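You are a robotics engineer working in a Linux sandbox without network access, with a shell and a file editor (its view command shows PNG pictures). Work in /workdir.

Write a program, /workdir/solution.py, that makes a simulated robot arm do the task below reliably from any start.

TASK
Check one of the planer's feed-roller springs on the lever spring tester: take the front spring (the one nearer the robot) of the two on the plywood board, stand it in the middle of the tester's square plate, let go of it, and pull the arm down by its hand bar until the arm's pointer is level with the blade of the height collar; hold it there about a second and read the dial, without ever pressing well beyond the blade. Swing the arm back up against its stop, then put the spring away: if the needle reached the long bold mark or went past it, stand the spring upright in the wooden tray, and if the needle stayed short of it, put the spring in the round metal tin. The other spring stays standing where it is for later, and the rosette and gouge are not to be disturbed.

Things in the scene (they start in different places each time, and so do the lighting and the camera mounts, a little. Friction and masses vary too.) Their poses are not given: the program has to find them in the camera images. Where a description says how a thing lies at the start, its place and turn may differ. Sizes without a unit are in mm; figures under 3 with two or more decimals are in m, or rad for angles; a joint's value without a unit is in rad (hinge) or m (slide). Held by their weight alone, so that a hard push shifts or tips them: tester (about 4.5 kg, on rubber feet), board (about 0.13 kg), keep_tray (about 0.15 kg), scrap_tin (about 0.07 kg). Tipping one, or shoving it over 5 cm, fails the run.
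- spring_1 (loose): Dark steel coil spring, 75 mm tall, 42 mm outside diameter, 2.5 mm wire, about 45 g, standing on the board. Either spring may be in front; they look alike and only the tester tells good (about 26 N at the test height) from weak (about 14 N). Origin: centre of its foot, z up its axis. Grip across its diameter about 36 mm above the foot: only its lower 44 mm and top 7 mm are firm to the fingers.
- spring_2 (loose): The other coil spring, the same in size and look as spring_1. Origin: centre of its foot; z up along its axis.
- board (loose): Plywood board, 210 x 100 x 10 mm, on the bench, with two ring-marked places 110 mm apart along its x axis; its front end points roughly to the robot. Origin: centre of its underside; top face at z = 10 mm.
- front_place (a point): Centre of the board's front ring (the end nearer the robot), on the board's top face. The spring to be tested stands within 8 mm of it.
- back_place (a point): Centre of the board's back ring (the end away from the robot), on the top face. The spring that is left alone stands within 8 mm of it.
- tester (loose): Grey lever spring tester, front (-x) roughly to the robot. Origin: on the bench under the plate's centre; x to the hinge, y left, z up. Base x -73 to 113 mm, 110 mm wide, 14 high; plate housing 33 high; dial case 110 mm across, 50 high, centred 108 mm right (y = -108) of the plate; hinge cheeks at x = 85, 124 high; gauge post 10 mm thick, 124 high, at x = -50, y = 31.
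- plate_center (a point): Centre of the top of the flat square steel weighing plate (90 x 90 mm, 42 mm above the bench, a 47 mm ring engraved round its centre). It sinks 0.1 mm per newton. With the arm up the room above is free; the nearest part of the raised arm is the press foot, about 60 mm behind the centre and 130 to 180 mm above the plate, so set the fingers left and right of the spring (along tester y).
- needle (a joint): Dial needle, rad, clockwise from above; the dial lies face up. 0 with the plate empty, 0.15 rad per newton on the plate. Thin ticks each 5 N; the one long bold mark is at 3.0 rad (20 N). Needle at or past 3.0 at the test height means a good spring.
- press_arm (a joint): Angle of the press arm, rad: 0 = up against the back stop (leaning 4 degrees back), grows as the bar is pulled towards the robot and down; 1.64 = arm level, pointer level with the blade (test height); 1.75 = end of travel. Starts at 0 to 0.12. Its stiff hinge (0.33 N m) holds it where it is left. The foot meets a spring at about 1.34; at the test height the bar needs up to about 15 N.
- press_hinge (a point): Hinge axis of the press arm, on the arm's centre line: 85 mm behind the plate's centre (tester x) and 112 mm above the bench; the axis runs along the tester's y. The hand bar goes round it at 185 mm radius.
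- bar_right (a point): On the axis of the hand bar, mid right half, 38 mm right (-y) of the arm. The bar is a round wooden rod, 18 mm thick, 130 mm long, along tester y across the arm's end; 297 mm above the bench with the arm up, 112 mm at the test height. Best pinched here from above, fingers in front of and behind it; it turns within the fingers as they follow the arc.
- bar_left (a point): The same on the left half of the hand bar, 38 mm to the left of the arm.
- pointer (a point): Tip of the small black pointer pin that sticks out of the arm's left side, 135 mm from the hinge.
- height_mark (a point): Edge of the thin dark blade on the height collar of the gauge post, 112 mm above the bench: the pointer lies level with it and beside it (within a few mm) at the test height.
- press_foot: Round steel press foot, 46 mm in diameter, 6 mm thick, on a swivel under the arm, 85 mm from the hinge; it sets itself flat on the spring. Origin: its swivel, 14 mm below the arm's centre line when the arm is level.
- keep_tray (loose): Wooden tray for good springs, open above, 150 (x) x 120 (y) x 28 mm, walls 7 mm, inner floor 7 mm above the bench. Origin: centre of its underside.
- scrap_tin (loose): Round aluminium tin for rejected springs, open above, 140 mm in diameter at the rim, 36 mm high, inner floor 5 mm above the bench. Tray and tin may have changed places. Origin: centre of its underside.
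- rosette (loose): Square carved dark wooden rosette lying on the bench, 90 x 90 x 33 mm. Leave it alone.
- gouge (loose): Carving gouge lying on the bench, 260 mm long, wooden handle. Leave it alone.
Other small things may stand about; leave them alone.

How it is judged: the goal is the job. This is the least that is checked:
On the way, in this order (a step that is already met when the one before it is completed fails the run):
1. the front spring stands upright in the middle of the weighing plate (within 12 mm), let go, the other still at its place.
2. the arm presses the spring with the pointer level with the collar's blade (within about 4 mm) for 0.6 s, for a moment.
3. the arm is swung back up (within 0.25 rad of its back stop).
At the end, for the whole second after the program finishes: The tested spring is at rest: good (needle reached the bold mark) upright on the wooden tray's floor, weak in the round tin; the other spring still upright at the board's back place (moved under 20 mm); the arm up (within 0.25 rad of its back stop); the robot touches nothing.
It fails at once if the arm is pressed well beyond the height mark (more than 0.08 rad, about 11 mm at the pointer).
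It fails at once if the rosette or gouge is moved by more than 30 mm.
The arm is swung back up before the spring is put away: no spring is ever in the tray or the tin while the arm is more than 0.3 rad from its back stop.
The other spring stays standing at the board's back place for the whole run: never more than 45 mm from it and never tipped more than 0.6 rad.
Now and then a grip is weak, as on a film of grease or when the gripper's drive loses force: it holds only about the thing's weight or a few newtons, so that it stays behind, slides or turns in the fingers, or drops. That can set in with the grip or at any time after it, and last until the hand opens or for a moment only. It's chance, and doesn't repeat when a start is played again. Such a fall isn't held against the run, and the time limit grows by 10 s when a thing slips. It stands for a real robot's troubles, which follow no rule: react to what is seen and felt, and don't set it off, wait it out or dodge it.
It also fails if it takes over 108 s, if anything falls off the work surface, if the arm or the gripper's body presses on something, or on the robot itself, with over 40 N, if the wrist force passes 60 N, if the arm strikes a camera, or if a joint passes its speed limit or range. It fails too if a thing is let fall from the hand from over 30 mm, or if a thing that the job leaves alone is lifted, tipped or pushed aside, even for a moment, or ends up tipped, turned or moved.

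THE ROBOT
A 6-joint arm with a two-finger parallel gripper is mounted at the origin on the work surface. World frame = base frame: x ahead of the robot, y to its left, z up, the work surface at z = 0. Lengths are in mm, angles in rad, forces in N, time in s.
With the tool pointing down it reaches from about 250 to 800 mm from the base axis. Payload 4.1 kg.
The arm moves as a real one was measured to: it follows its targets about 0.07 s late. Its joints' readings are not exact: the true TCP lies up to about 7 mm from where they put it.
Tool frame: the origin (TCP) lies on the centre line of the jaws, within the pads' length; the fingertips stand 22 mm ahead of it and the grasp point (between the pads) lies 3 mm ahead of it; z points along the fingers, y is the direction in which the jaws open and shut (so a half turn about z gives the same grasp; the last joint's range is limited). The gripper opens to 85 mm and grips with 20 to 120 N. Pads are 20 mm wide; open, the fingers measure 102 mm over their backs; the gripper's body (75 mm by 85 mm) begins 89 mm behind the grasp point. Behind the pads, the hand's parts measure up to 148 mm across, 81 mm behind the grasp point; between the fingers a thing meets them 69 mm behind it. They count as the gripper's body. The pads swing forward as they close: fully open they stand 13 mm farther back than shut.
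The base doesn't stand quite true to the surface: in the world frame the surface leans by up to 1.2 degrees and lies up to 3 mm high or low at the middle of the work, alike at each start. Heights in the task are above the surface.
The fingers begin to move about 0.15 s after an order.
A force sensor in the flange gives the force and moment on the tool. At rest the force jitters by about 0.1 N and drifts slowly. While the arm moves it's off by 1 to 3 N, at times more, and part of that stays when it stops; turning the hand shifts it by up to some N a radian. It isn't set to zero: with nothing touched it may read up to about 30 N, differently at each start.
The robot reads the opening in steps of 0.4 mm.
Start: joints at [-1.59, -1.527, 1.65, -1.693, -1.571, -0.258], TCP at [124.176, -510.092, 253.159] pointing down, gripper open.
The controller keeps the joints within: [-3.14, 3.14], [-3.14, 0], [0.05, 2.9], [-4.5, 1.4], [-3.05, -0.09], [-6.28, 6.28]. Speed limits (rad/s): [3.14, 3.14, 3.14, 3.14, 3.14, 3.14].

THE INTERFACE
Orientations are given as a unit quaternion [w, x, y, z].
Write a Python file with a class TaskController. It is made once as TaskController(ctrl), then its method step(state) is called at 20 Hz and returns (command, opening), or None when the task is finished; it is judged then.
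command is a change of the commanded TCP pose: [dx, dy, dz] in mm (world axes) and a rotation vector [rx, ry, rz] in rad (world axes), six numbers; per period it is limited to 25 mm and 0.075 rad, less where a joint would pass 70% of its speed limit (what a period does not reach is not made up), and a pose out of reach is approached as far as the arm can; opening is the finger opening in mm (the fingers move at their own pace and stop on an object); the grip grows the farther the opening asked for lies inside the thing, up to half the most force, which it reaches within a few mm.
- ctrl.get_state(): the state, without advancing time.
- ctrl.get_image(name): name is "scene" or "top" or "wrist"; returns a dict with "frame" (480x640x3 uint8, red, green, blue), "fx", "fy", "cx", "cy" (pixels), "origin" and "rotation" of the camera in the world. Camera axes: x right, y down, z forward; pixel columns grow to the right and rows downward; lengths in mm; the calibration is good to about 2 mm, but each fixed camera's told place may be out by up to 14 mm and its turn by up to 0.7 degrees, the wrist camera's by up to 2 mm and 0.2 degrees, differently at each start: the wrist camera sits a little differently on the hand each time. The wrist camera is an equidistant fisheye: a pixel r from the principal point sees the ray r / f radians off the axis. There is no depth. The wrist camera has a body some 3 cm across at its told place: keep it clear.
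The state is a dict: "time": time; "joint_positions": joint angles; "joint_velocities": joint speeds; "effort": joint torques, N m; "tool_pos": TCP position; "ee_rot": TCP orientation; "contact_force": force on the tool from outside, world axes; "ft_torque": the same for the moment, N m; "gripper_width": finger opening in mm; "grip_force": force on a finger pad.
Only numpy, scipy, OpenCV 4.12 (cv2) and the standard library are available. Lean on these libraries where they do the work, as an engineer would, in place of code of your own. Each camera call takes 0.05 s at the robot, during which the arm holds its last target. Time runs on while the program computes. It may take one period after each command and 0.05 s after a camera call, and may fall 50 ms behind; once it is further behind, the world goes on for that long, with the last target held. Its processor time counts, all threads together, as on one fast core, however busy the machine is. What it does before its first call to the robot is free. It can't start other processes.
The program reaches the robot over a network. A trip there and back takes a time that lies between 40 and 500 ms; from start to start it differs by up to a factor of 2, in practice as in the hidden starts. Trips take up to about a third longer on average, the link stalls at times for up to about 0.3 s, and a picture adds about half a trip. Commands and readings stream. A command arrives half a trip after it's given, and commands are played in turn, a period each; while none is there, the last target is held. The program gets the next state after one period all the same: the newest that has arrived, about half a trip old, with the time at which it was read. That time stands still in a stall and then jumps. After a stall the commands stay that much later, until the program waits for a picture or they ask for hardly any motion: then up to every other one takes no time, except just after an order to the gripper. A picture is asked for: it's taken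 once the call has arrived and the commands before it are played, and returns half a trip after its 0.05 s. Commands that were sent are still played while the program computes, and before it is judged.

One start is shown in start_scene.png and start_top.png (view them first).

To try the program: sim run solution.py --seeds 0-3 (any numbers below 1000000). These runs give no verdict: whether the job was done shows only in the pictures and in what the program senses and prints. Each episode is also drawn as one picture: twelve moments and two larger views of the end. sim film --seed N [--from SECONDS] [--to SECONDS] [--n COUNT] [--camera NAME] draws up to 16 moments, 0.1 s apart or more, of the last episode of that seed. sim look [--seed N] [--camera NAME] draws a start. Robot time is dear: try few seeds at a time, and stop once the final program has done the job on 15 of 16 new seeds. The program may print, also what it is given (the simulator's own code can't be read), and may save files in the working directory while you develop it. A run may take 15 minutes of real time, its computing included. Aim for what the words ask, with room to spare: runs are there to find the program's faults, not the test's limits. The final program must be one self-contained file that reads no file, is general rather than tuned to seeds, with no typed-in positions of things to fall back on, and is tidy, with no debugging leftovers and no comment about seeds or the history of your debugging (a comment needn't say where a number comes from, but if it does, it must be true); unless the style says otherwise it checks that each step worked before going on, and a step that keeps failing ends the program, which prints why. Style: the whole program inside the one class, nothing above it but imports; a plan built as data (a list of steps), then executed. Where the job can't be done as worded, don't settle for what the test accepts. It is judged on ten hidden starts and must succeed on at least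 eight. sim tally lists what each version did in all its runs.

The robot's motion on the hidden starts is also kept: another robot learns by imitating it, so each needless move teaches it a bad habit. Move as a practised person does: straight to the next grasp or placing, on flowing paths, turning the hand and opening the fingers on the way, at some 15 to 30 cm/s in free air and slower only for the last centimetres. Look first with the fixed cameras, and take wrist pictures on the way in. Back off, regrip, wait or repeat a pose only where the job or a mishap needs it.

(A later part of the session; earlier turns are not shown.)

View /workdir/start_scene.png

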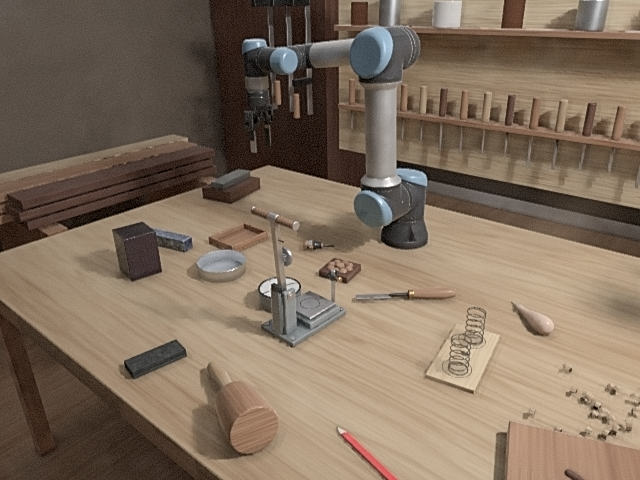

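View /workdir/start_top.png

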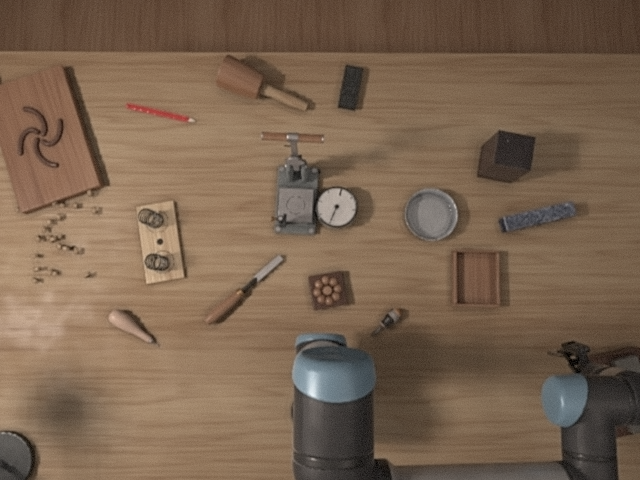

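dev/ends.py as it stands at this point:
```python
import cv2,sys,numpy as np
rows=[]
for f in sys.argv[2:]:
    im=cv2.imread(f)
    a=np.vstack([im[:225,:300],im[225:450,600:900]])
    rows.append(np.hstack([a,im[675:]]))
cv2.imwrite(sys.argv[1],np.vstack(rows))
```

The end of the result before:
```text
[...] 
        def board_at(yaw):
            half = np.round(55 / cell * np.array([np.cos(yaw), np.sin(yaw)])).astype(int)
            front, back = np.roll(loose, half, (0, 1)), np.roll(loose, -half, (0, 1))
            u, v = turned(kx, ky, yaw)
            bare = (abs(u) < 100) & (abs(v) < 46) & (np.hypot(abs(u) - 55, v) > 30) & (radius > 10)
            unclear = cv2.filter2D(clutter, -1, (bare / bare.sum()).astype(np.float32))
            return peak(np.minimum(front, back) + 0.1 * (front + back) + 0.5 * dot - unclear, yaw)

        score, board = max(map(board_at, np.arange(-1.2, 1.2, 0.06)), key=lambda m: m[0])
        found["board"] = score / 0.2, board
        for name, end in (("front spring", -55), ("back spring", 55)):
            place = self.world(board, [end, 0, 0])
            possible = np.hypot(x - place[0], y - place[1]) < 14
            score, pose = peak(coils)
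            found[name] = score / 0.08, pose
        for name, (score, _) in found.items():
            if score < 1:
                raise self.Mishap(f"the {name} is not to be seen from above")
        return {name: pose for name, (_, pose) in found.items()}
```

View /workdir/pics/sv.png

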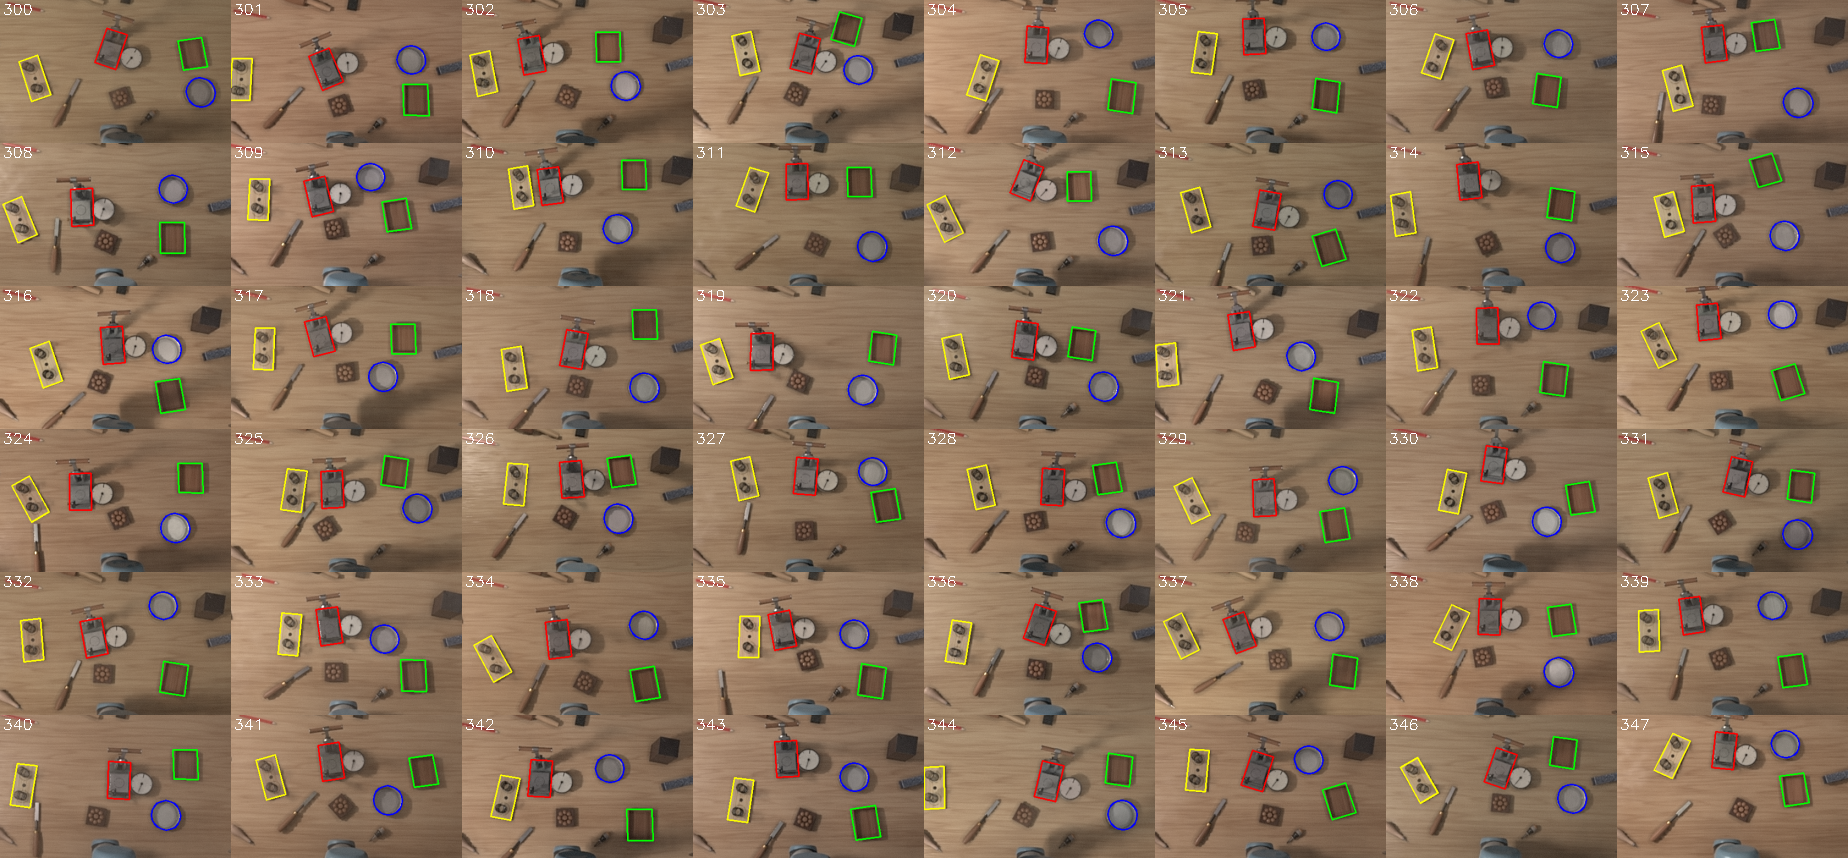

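```bash
cd /workdir; for s in 112 222 303; do sim run solution.py --seeds $s; done; python dev/ends.py pics/e1.png $(ls -t pics/film_*_112.png | head -1) pics/film_*_222.png pics/film_*_303.png; sim tally | tail -1
```

View /workdir/pics/e1.png

```text
seed 112: ran (32.34 s, 1.41 s of it while the program computed)
  peaks (forces smoothed over 0.04 s; joint_speed as a share of its limit): {'wrist_N': 15.94, 'joint_speed': 0.56}
  printed:
    The dial shows 25.3 N with the arm at 1.638: a good spring.
    Done: the spring is in the tray.
seed 112 drawn, picture: /workdir/pics/film_69_112.png
1 run
seed 222: ran (29.24 s, 1.48 s of it while the program computed)
  peaks (forces smoothed over 0.04 s; joint_speed as a share of its limit): {'wrist_N': 20.69, 'joint_speed': 0.52}
  printed:
    The dial shows 25.3 N with the arm at 1.634: a good spring.
    Done: the spring is in the tray.
seed 222 drawn, picture: /workdir/pics/film_70_222.png
1 run
seed 303: ran (29.96 s, 1.32 s of it while the program computed)
  peaks (forces smoothed over 0.04 s; joint_speed as a share of its limit): {'wrist_N': 20.68, 'joint_speed': 0.58}
  printed:
    The dial shows 24.9 N with the arm at 1.636: a good spring.
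    Done: the spring is in the tray.
seed 303 drawn, picture: /workdir/pics/film_71_303.png
1 run
version 15, solution.py as it stands: 3 runs, on seeds 112,222,303; peak wrist force 21 N, highest fall 0 mm, largest shift of a thing to be left alone 0 mm
```

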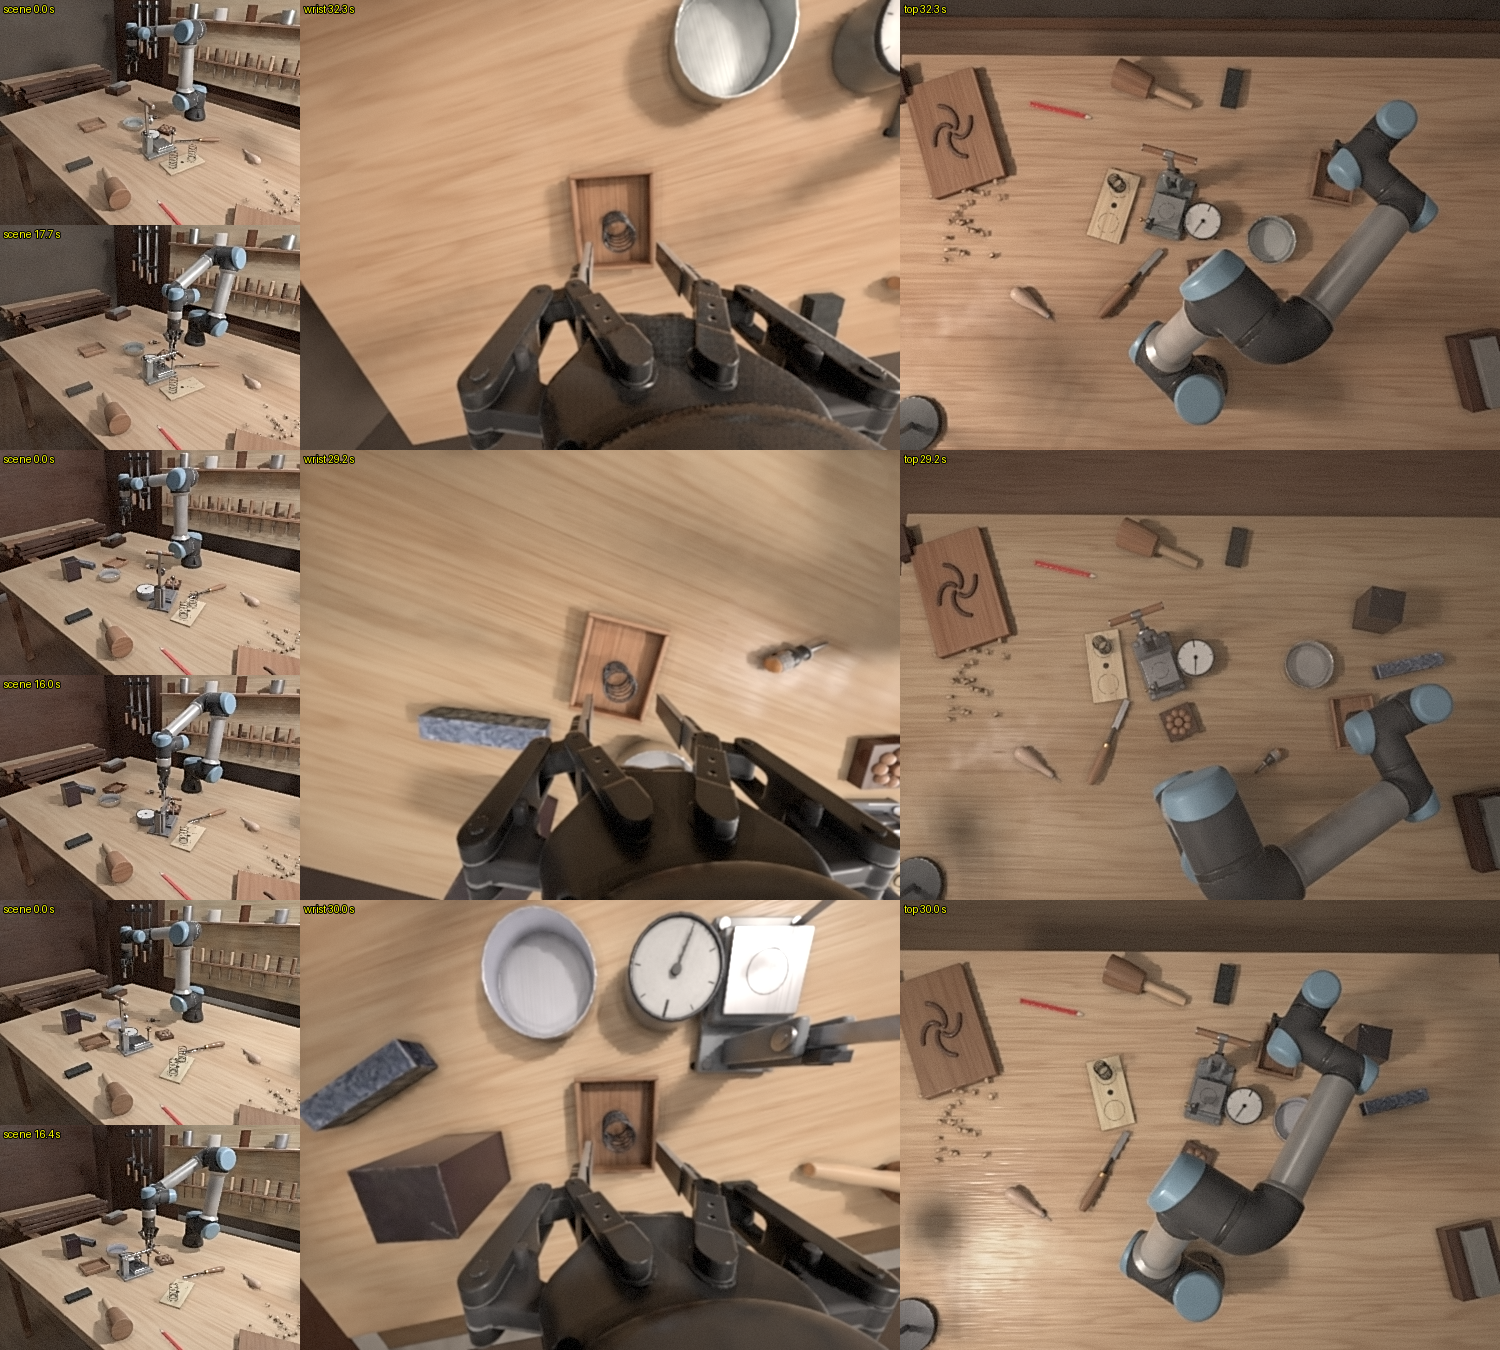

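```bash
cd /workdir; sim run solution.py --seeds 400-407 | grep -v drawn
```

```text
seed 400: ran (30.18 s, 1.48 s of it while the program computed)
  peaks (forces smoothed over 0.04 s; joint_speed as a share of its limit): {'wrist_N': 20.87, 'joint_speed': 0.54}
  printed:
    The dial shows 14.8 N with the arm at 1.649: a weak spring.
    Done: the spring is in the tin.
seed 401: ran (29.87 s, 1.37 s of it while the program computed)
  peaks (forces smoothed over 0.04 s; joint_speed as a share of its limit): {'wrist_N': 18.95, 'joint_speed': 0.47}
  printed:
    The dial shows 25.2 N with the arm at 1.635: a good spring.
    Done: the spring is in the tray.
seed 402: ran (29.39 s, 1.48 s of it while the program computed)
  peaks (forces smoothed over 0.04 s; joint_speed as a share of its limit): {'wrist_N': 19.55, 'joint_speed': 0.56}
  printed:
    The dial shows 14.1 N with the arm at 1.639: a weak spring.
    Done: the spring is in the tin.
seed 403: ran (29.69 s, 1.45 s of it while the program computed)
  peaks (forces smoothed over 0.04 s; joint_speed as a share of its limit): {'wrist_N': 19.37, 'joint_speed': 0.47}
  printed:
    The dial shows 25.5 N with the arm at 1.641: a good spring.
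    Done: the spring is in the tray.
seed 404: ran (29.69 s, 1.45 s of it while the program computed)
  peaks (forces smoothed over 0.04 s; joint_speed as a share of its limit): {'wrist_N': 19.36, 'joint_speed': 0.51}
  printed:
    The dial shows 14.4 N with the arm at 1.639: a weak spring.
    Done: the spring is in the tin.
seed 405: ran (28.73 s, 1.45 s of it while the program computed)
  peaks (forces smoothed over 0.04 s; joint_speed as a share of its limit): {'wrist_N': 21.61, 'joint_speed': 0.53}
  printed:
    The dial shows 26.1 N with the arm at 1.637: a good spring.
    Done: the spring is in the tray.
seed 406: ran (30.02 s, 1.37 s of it while the program computed)
  peaks (forces smoothed over 0.04 s; joint_speed as a share of its limit): {'wrist_N': 22.84, 'joint_speed': 0.53}
  printed:
    The dial shows 25.9 N with the arm at 1.641: a good spring.
    Done: the spring is in the tray.
seed 407: ran (29.87 s, 1.46 s of it while the program computed)
  peaks (forces smoothed over 0.04 s; joint_speed as a share of its limit): {'wrist_N': 20.54, 'joint_speed': 0.5}
  printed:
    The dial shows 14.1 N with the arm at 1.639: a weak spring.
    Done: the spring is in the tin.
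8 run
```

```bash
cd /workdir; sim run solution.py --seeds 408-415 | grep -v drawn; i=1; for g in "40[0-3]" "40[4-7]" "40[89] 41[01]" "41[2-5]"; do python dev/ends.py pics/e$i.png $(for p in $g; do ls pics/film_*_$p.png; done); i=$((i+1)); done; sim tally | tail -1
```

View /workdir/pics/e1.png

View /workdir/pics/e2.png

View /workdir/pics/e3.png

View /workdir/pics/e4.png

```text
seed 408: ran (30.25 s, 1.48 s of it while the program computed)
  peaks (forces smoothed over 0.04 s; joint_speed as a share of its limit): {'wrist_N': 17.01, 'joint_speed': 0.54}
  printed:
    The dial shows 14.1 N with the arm at 1.640: a weak spring.
    Done: the spring is in the tin.
seed 409: ran (29.81 s, 1.59 s of it while the program computed)
  peaks (forces smoothed over 0.04 s; joint_speed as a share of its limit): {'wrist_N': 19.57, 'joint_speed': 0.47}
  printed:
    The dial shows 14.1 N with the arm at 1.642: a weak spring.
    Done: the spring is in the tin.
seed 410: ran (30.31 s, 1.58 s of it while the program computed)
  peaks (forces smoothed over 0.04 s; joint_speed as a share of its limit): {'wrist_N': 19.37, 'joint_speed': 0.53}
  printed:
    The dial shows 26.0 N with the arm at 1.642: a good spring.
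    Done: the spring is in the tray.
seed 411: ran (28.88 s, 1.44 s of it while the program computed)
  peaks (forces smoothed over 0.04 s; joint_speed as a share of its limit): {'wrist_N': 20.42, 'joint_speed': 0.49}
  printed:
    The dial shows 25.7 N with the arm at 1.638: a good spring.
    Done: the spring is in the tray.
seed 412: ran (30.86 s, 1.39 s of it while the program computed)
  peaks (forces smoothed over 0.04 s; joint_speed as a share of its limit): {'wrist_N': 15.05, 'joint_speed': 0.56}
  printed:
    The dial shows 13.5 N with the arm at 1.629: a weak spring.
    Done: the spring is in the tin.
seed 413: ran (32.76 s, 1.42 s of it while the program computed)
  peaks (forces smoothed over 0.04 s; joint_speed as a share of its limit): {'wrist_N': 20.12, 'joint_speed': 0.52}
  printed:
    The dial shows 14.1 N with the arm at 1.636: a weak spring.
    Done: the spring is in the tin.
seed 414: ran (30.66 s, 1.43 s of it while the program computed)
  peaks (forces smoothed over 0.04 s; joint_speed as a share of its limit): {'wrist_N': 23.98, 'joint_speed': 0.5}
  printed:
    The dial shows 26.0 N with the arm at 1.644: a good spring.
    Done: the spring is in the tray.
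seed 415: ran (29.79 s, 1.3 s of it while the program computed)
  peaks (forces smoothed over 0.04 s; joint_speed as a share of its limit): {'wrist_N': 20.07, 'joint_speed': 0.53}
  printed:
    The dial shows 25.4 N with the arm at 1.640: a good spring.
    Done: the spring is in the tray.
8 run
version 15, solution.py as it stands: 19 runs, on seeds 112,222,303,400-415; peak wrist force 24 N, highest fall 0 mm, largest shift of a thing to be left alone 0 mm
```

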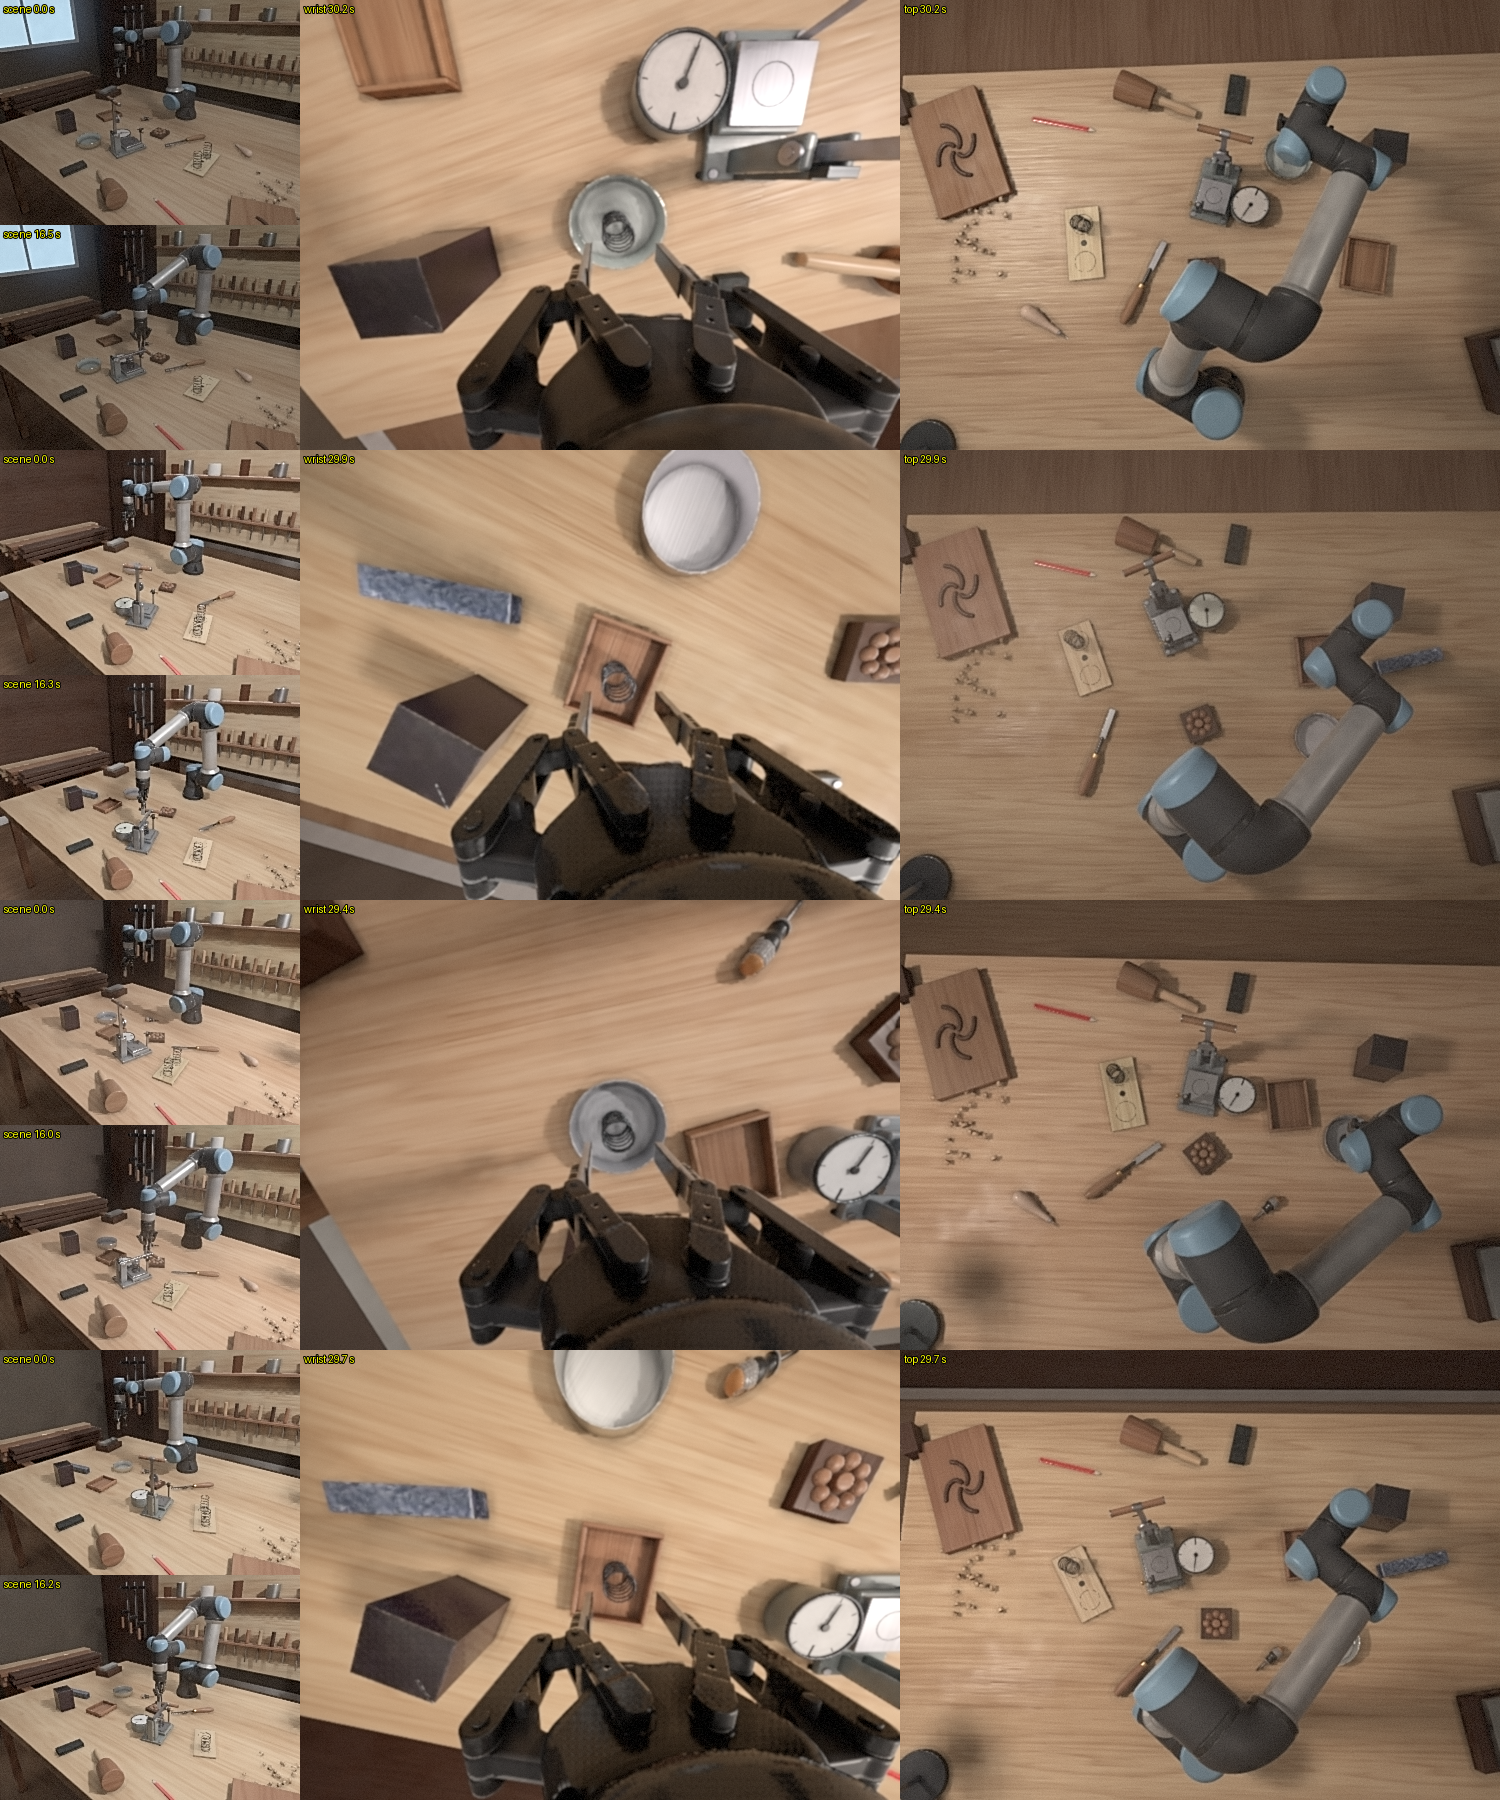

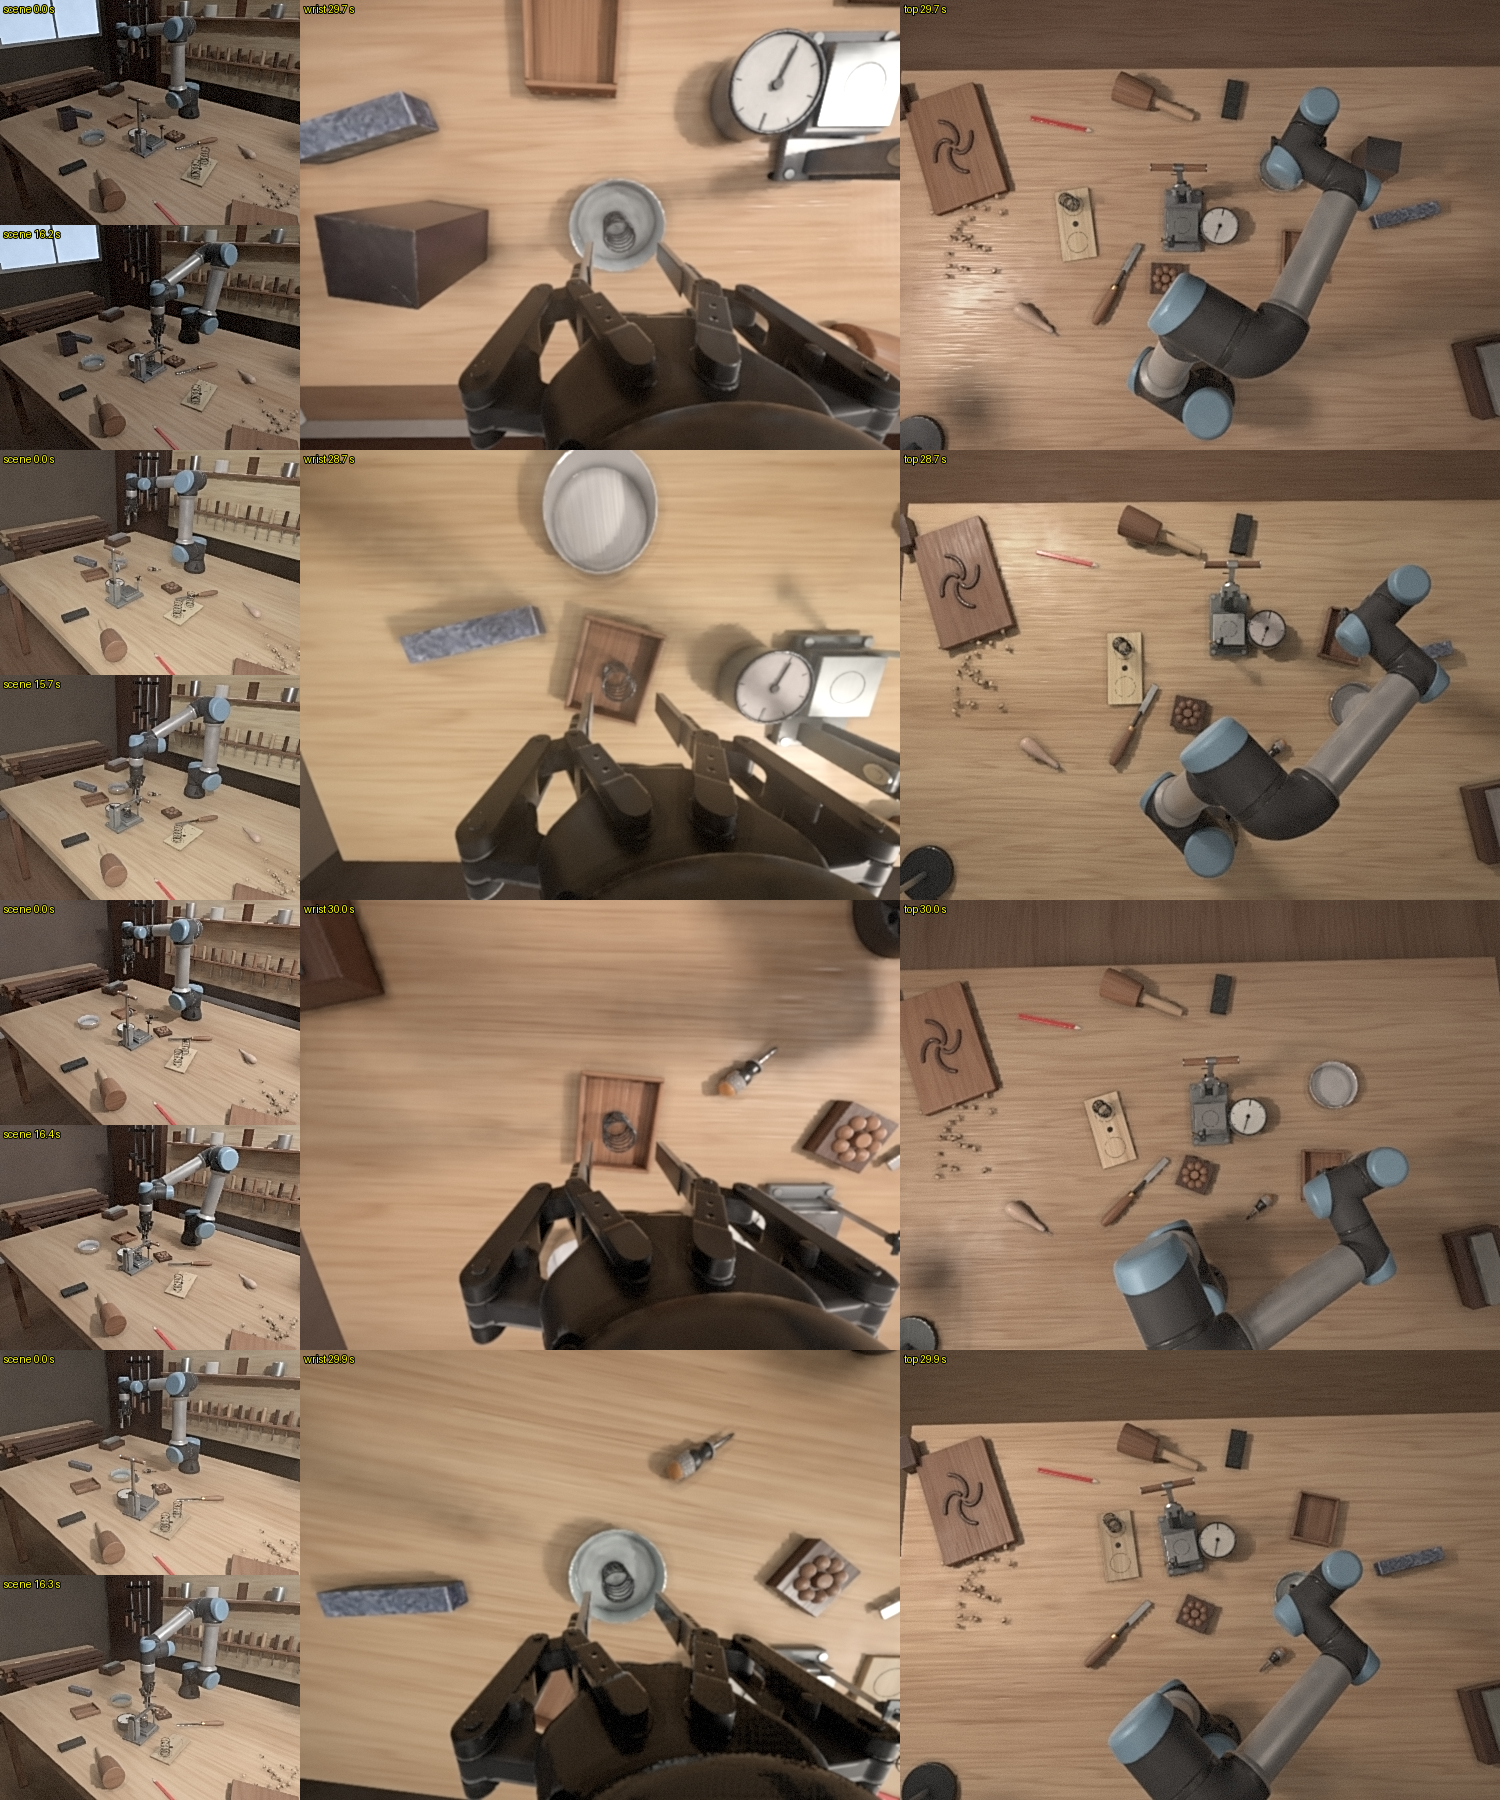

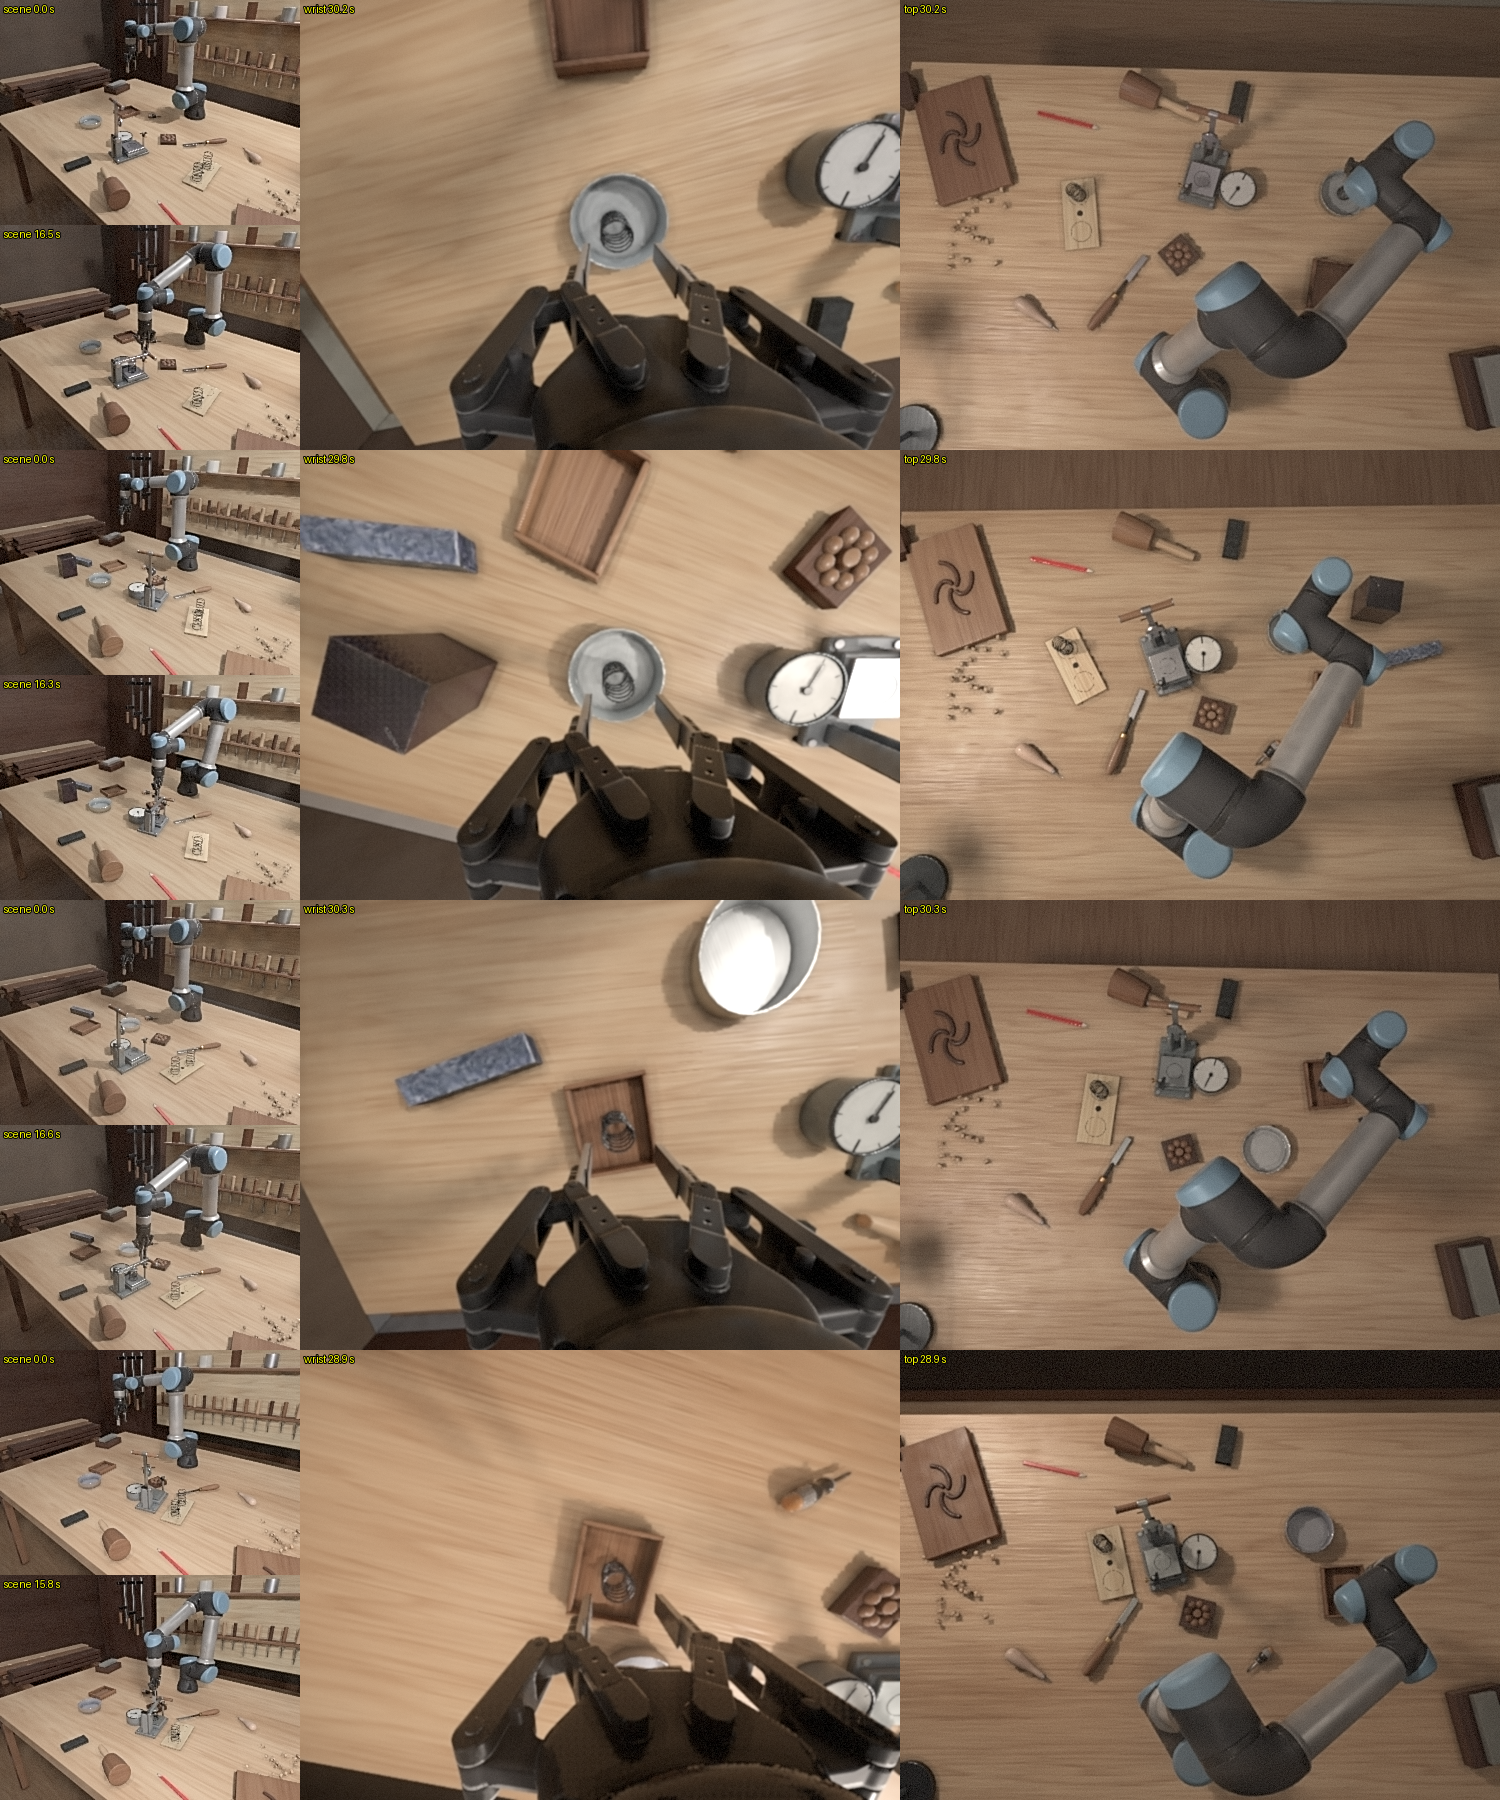

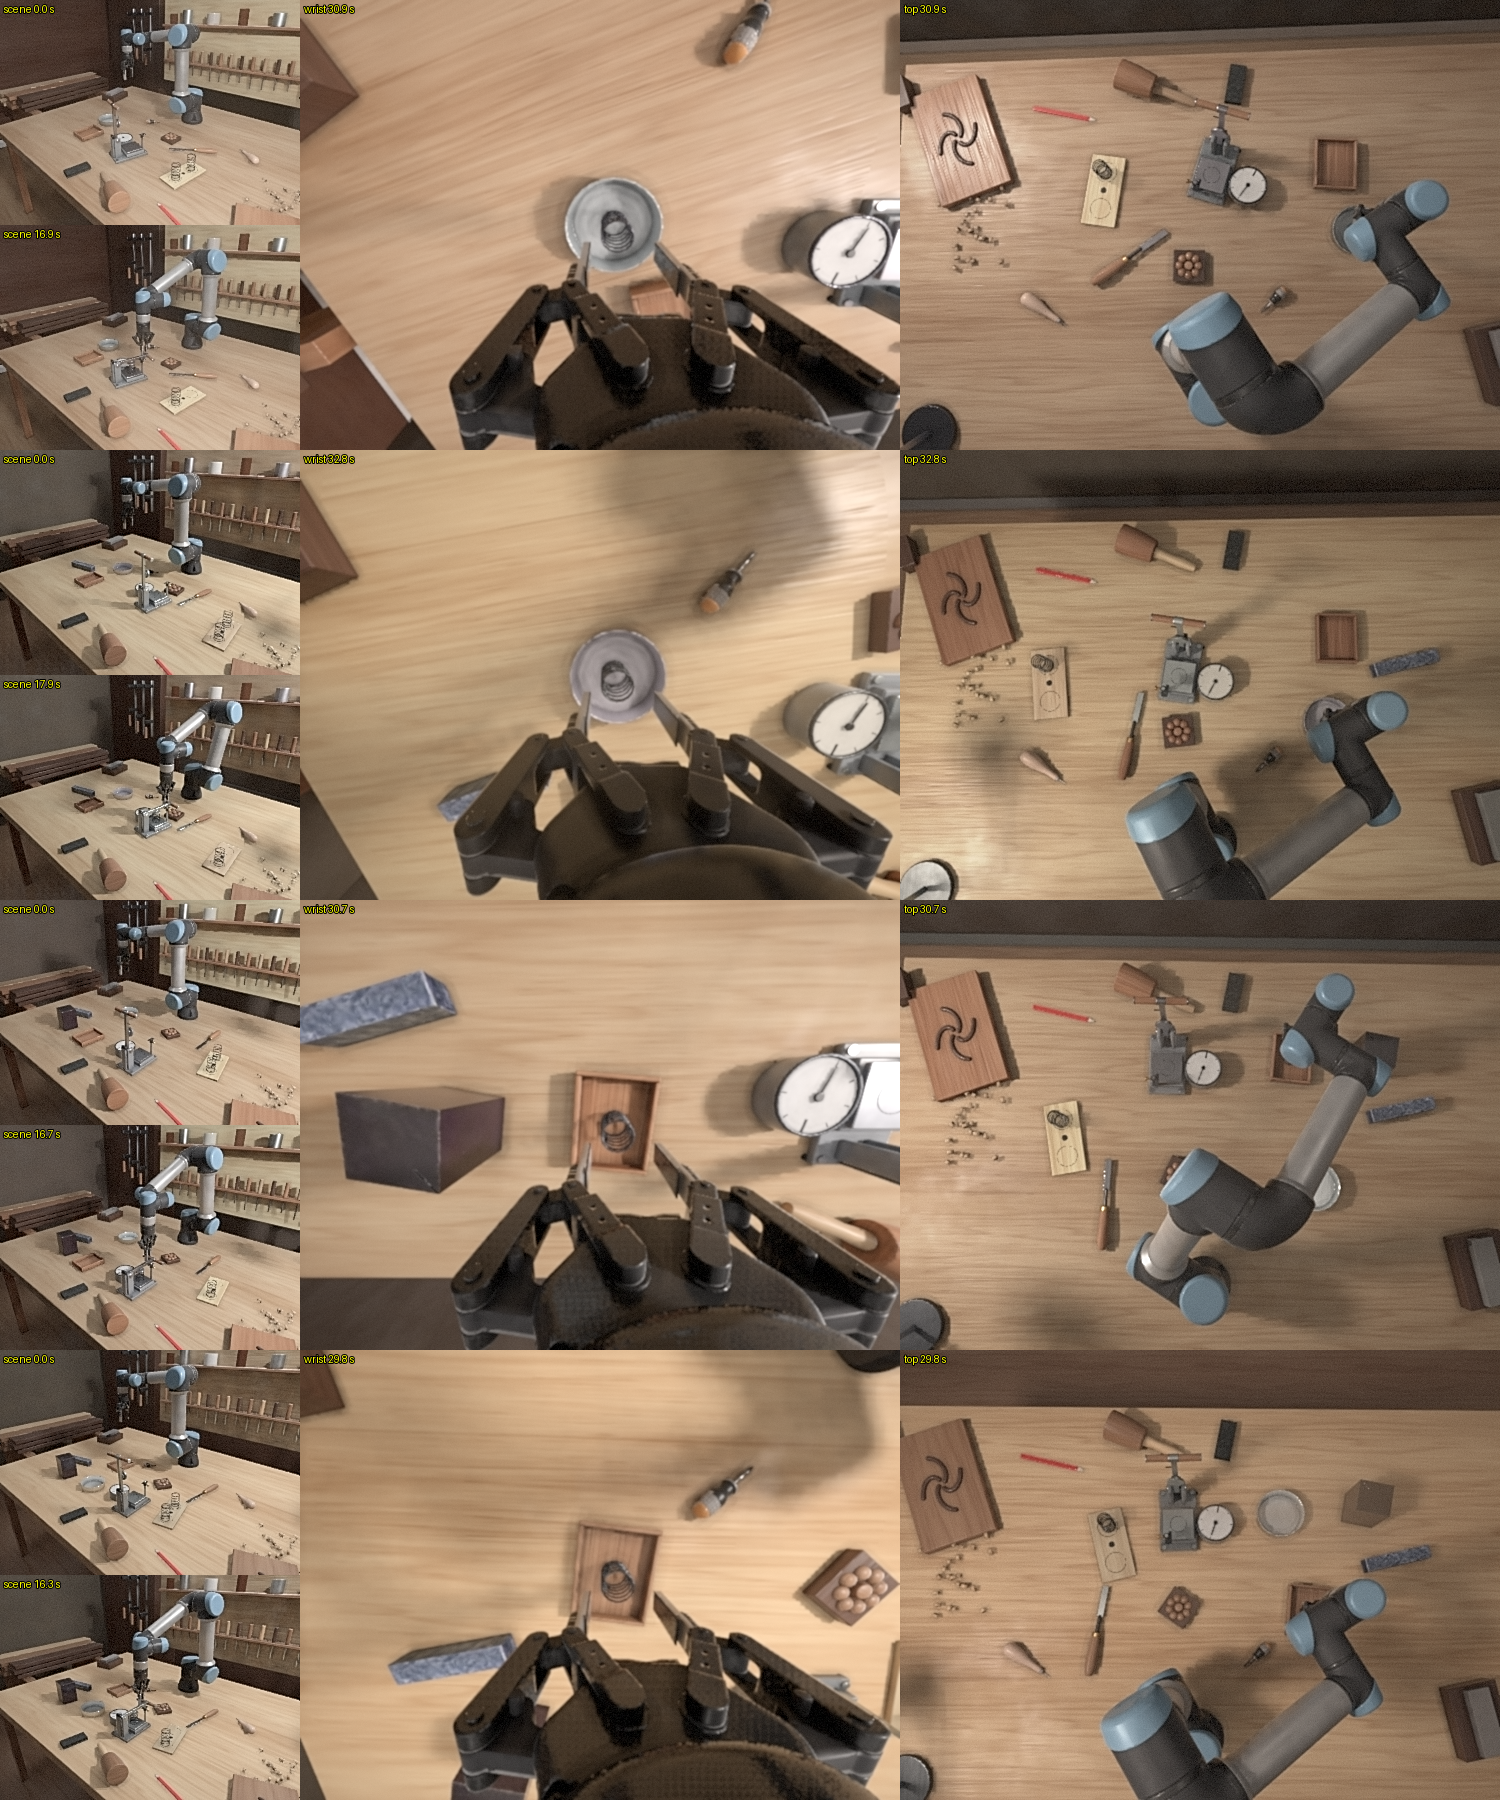

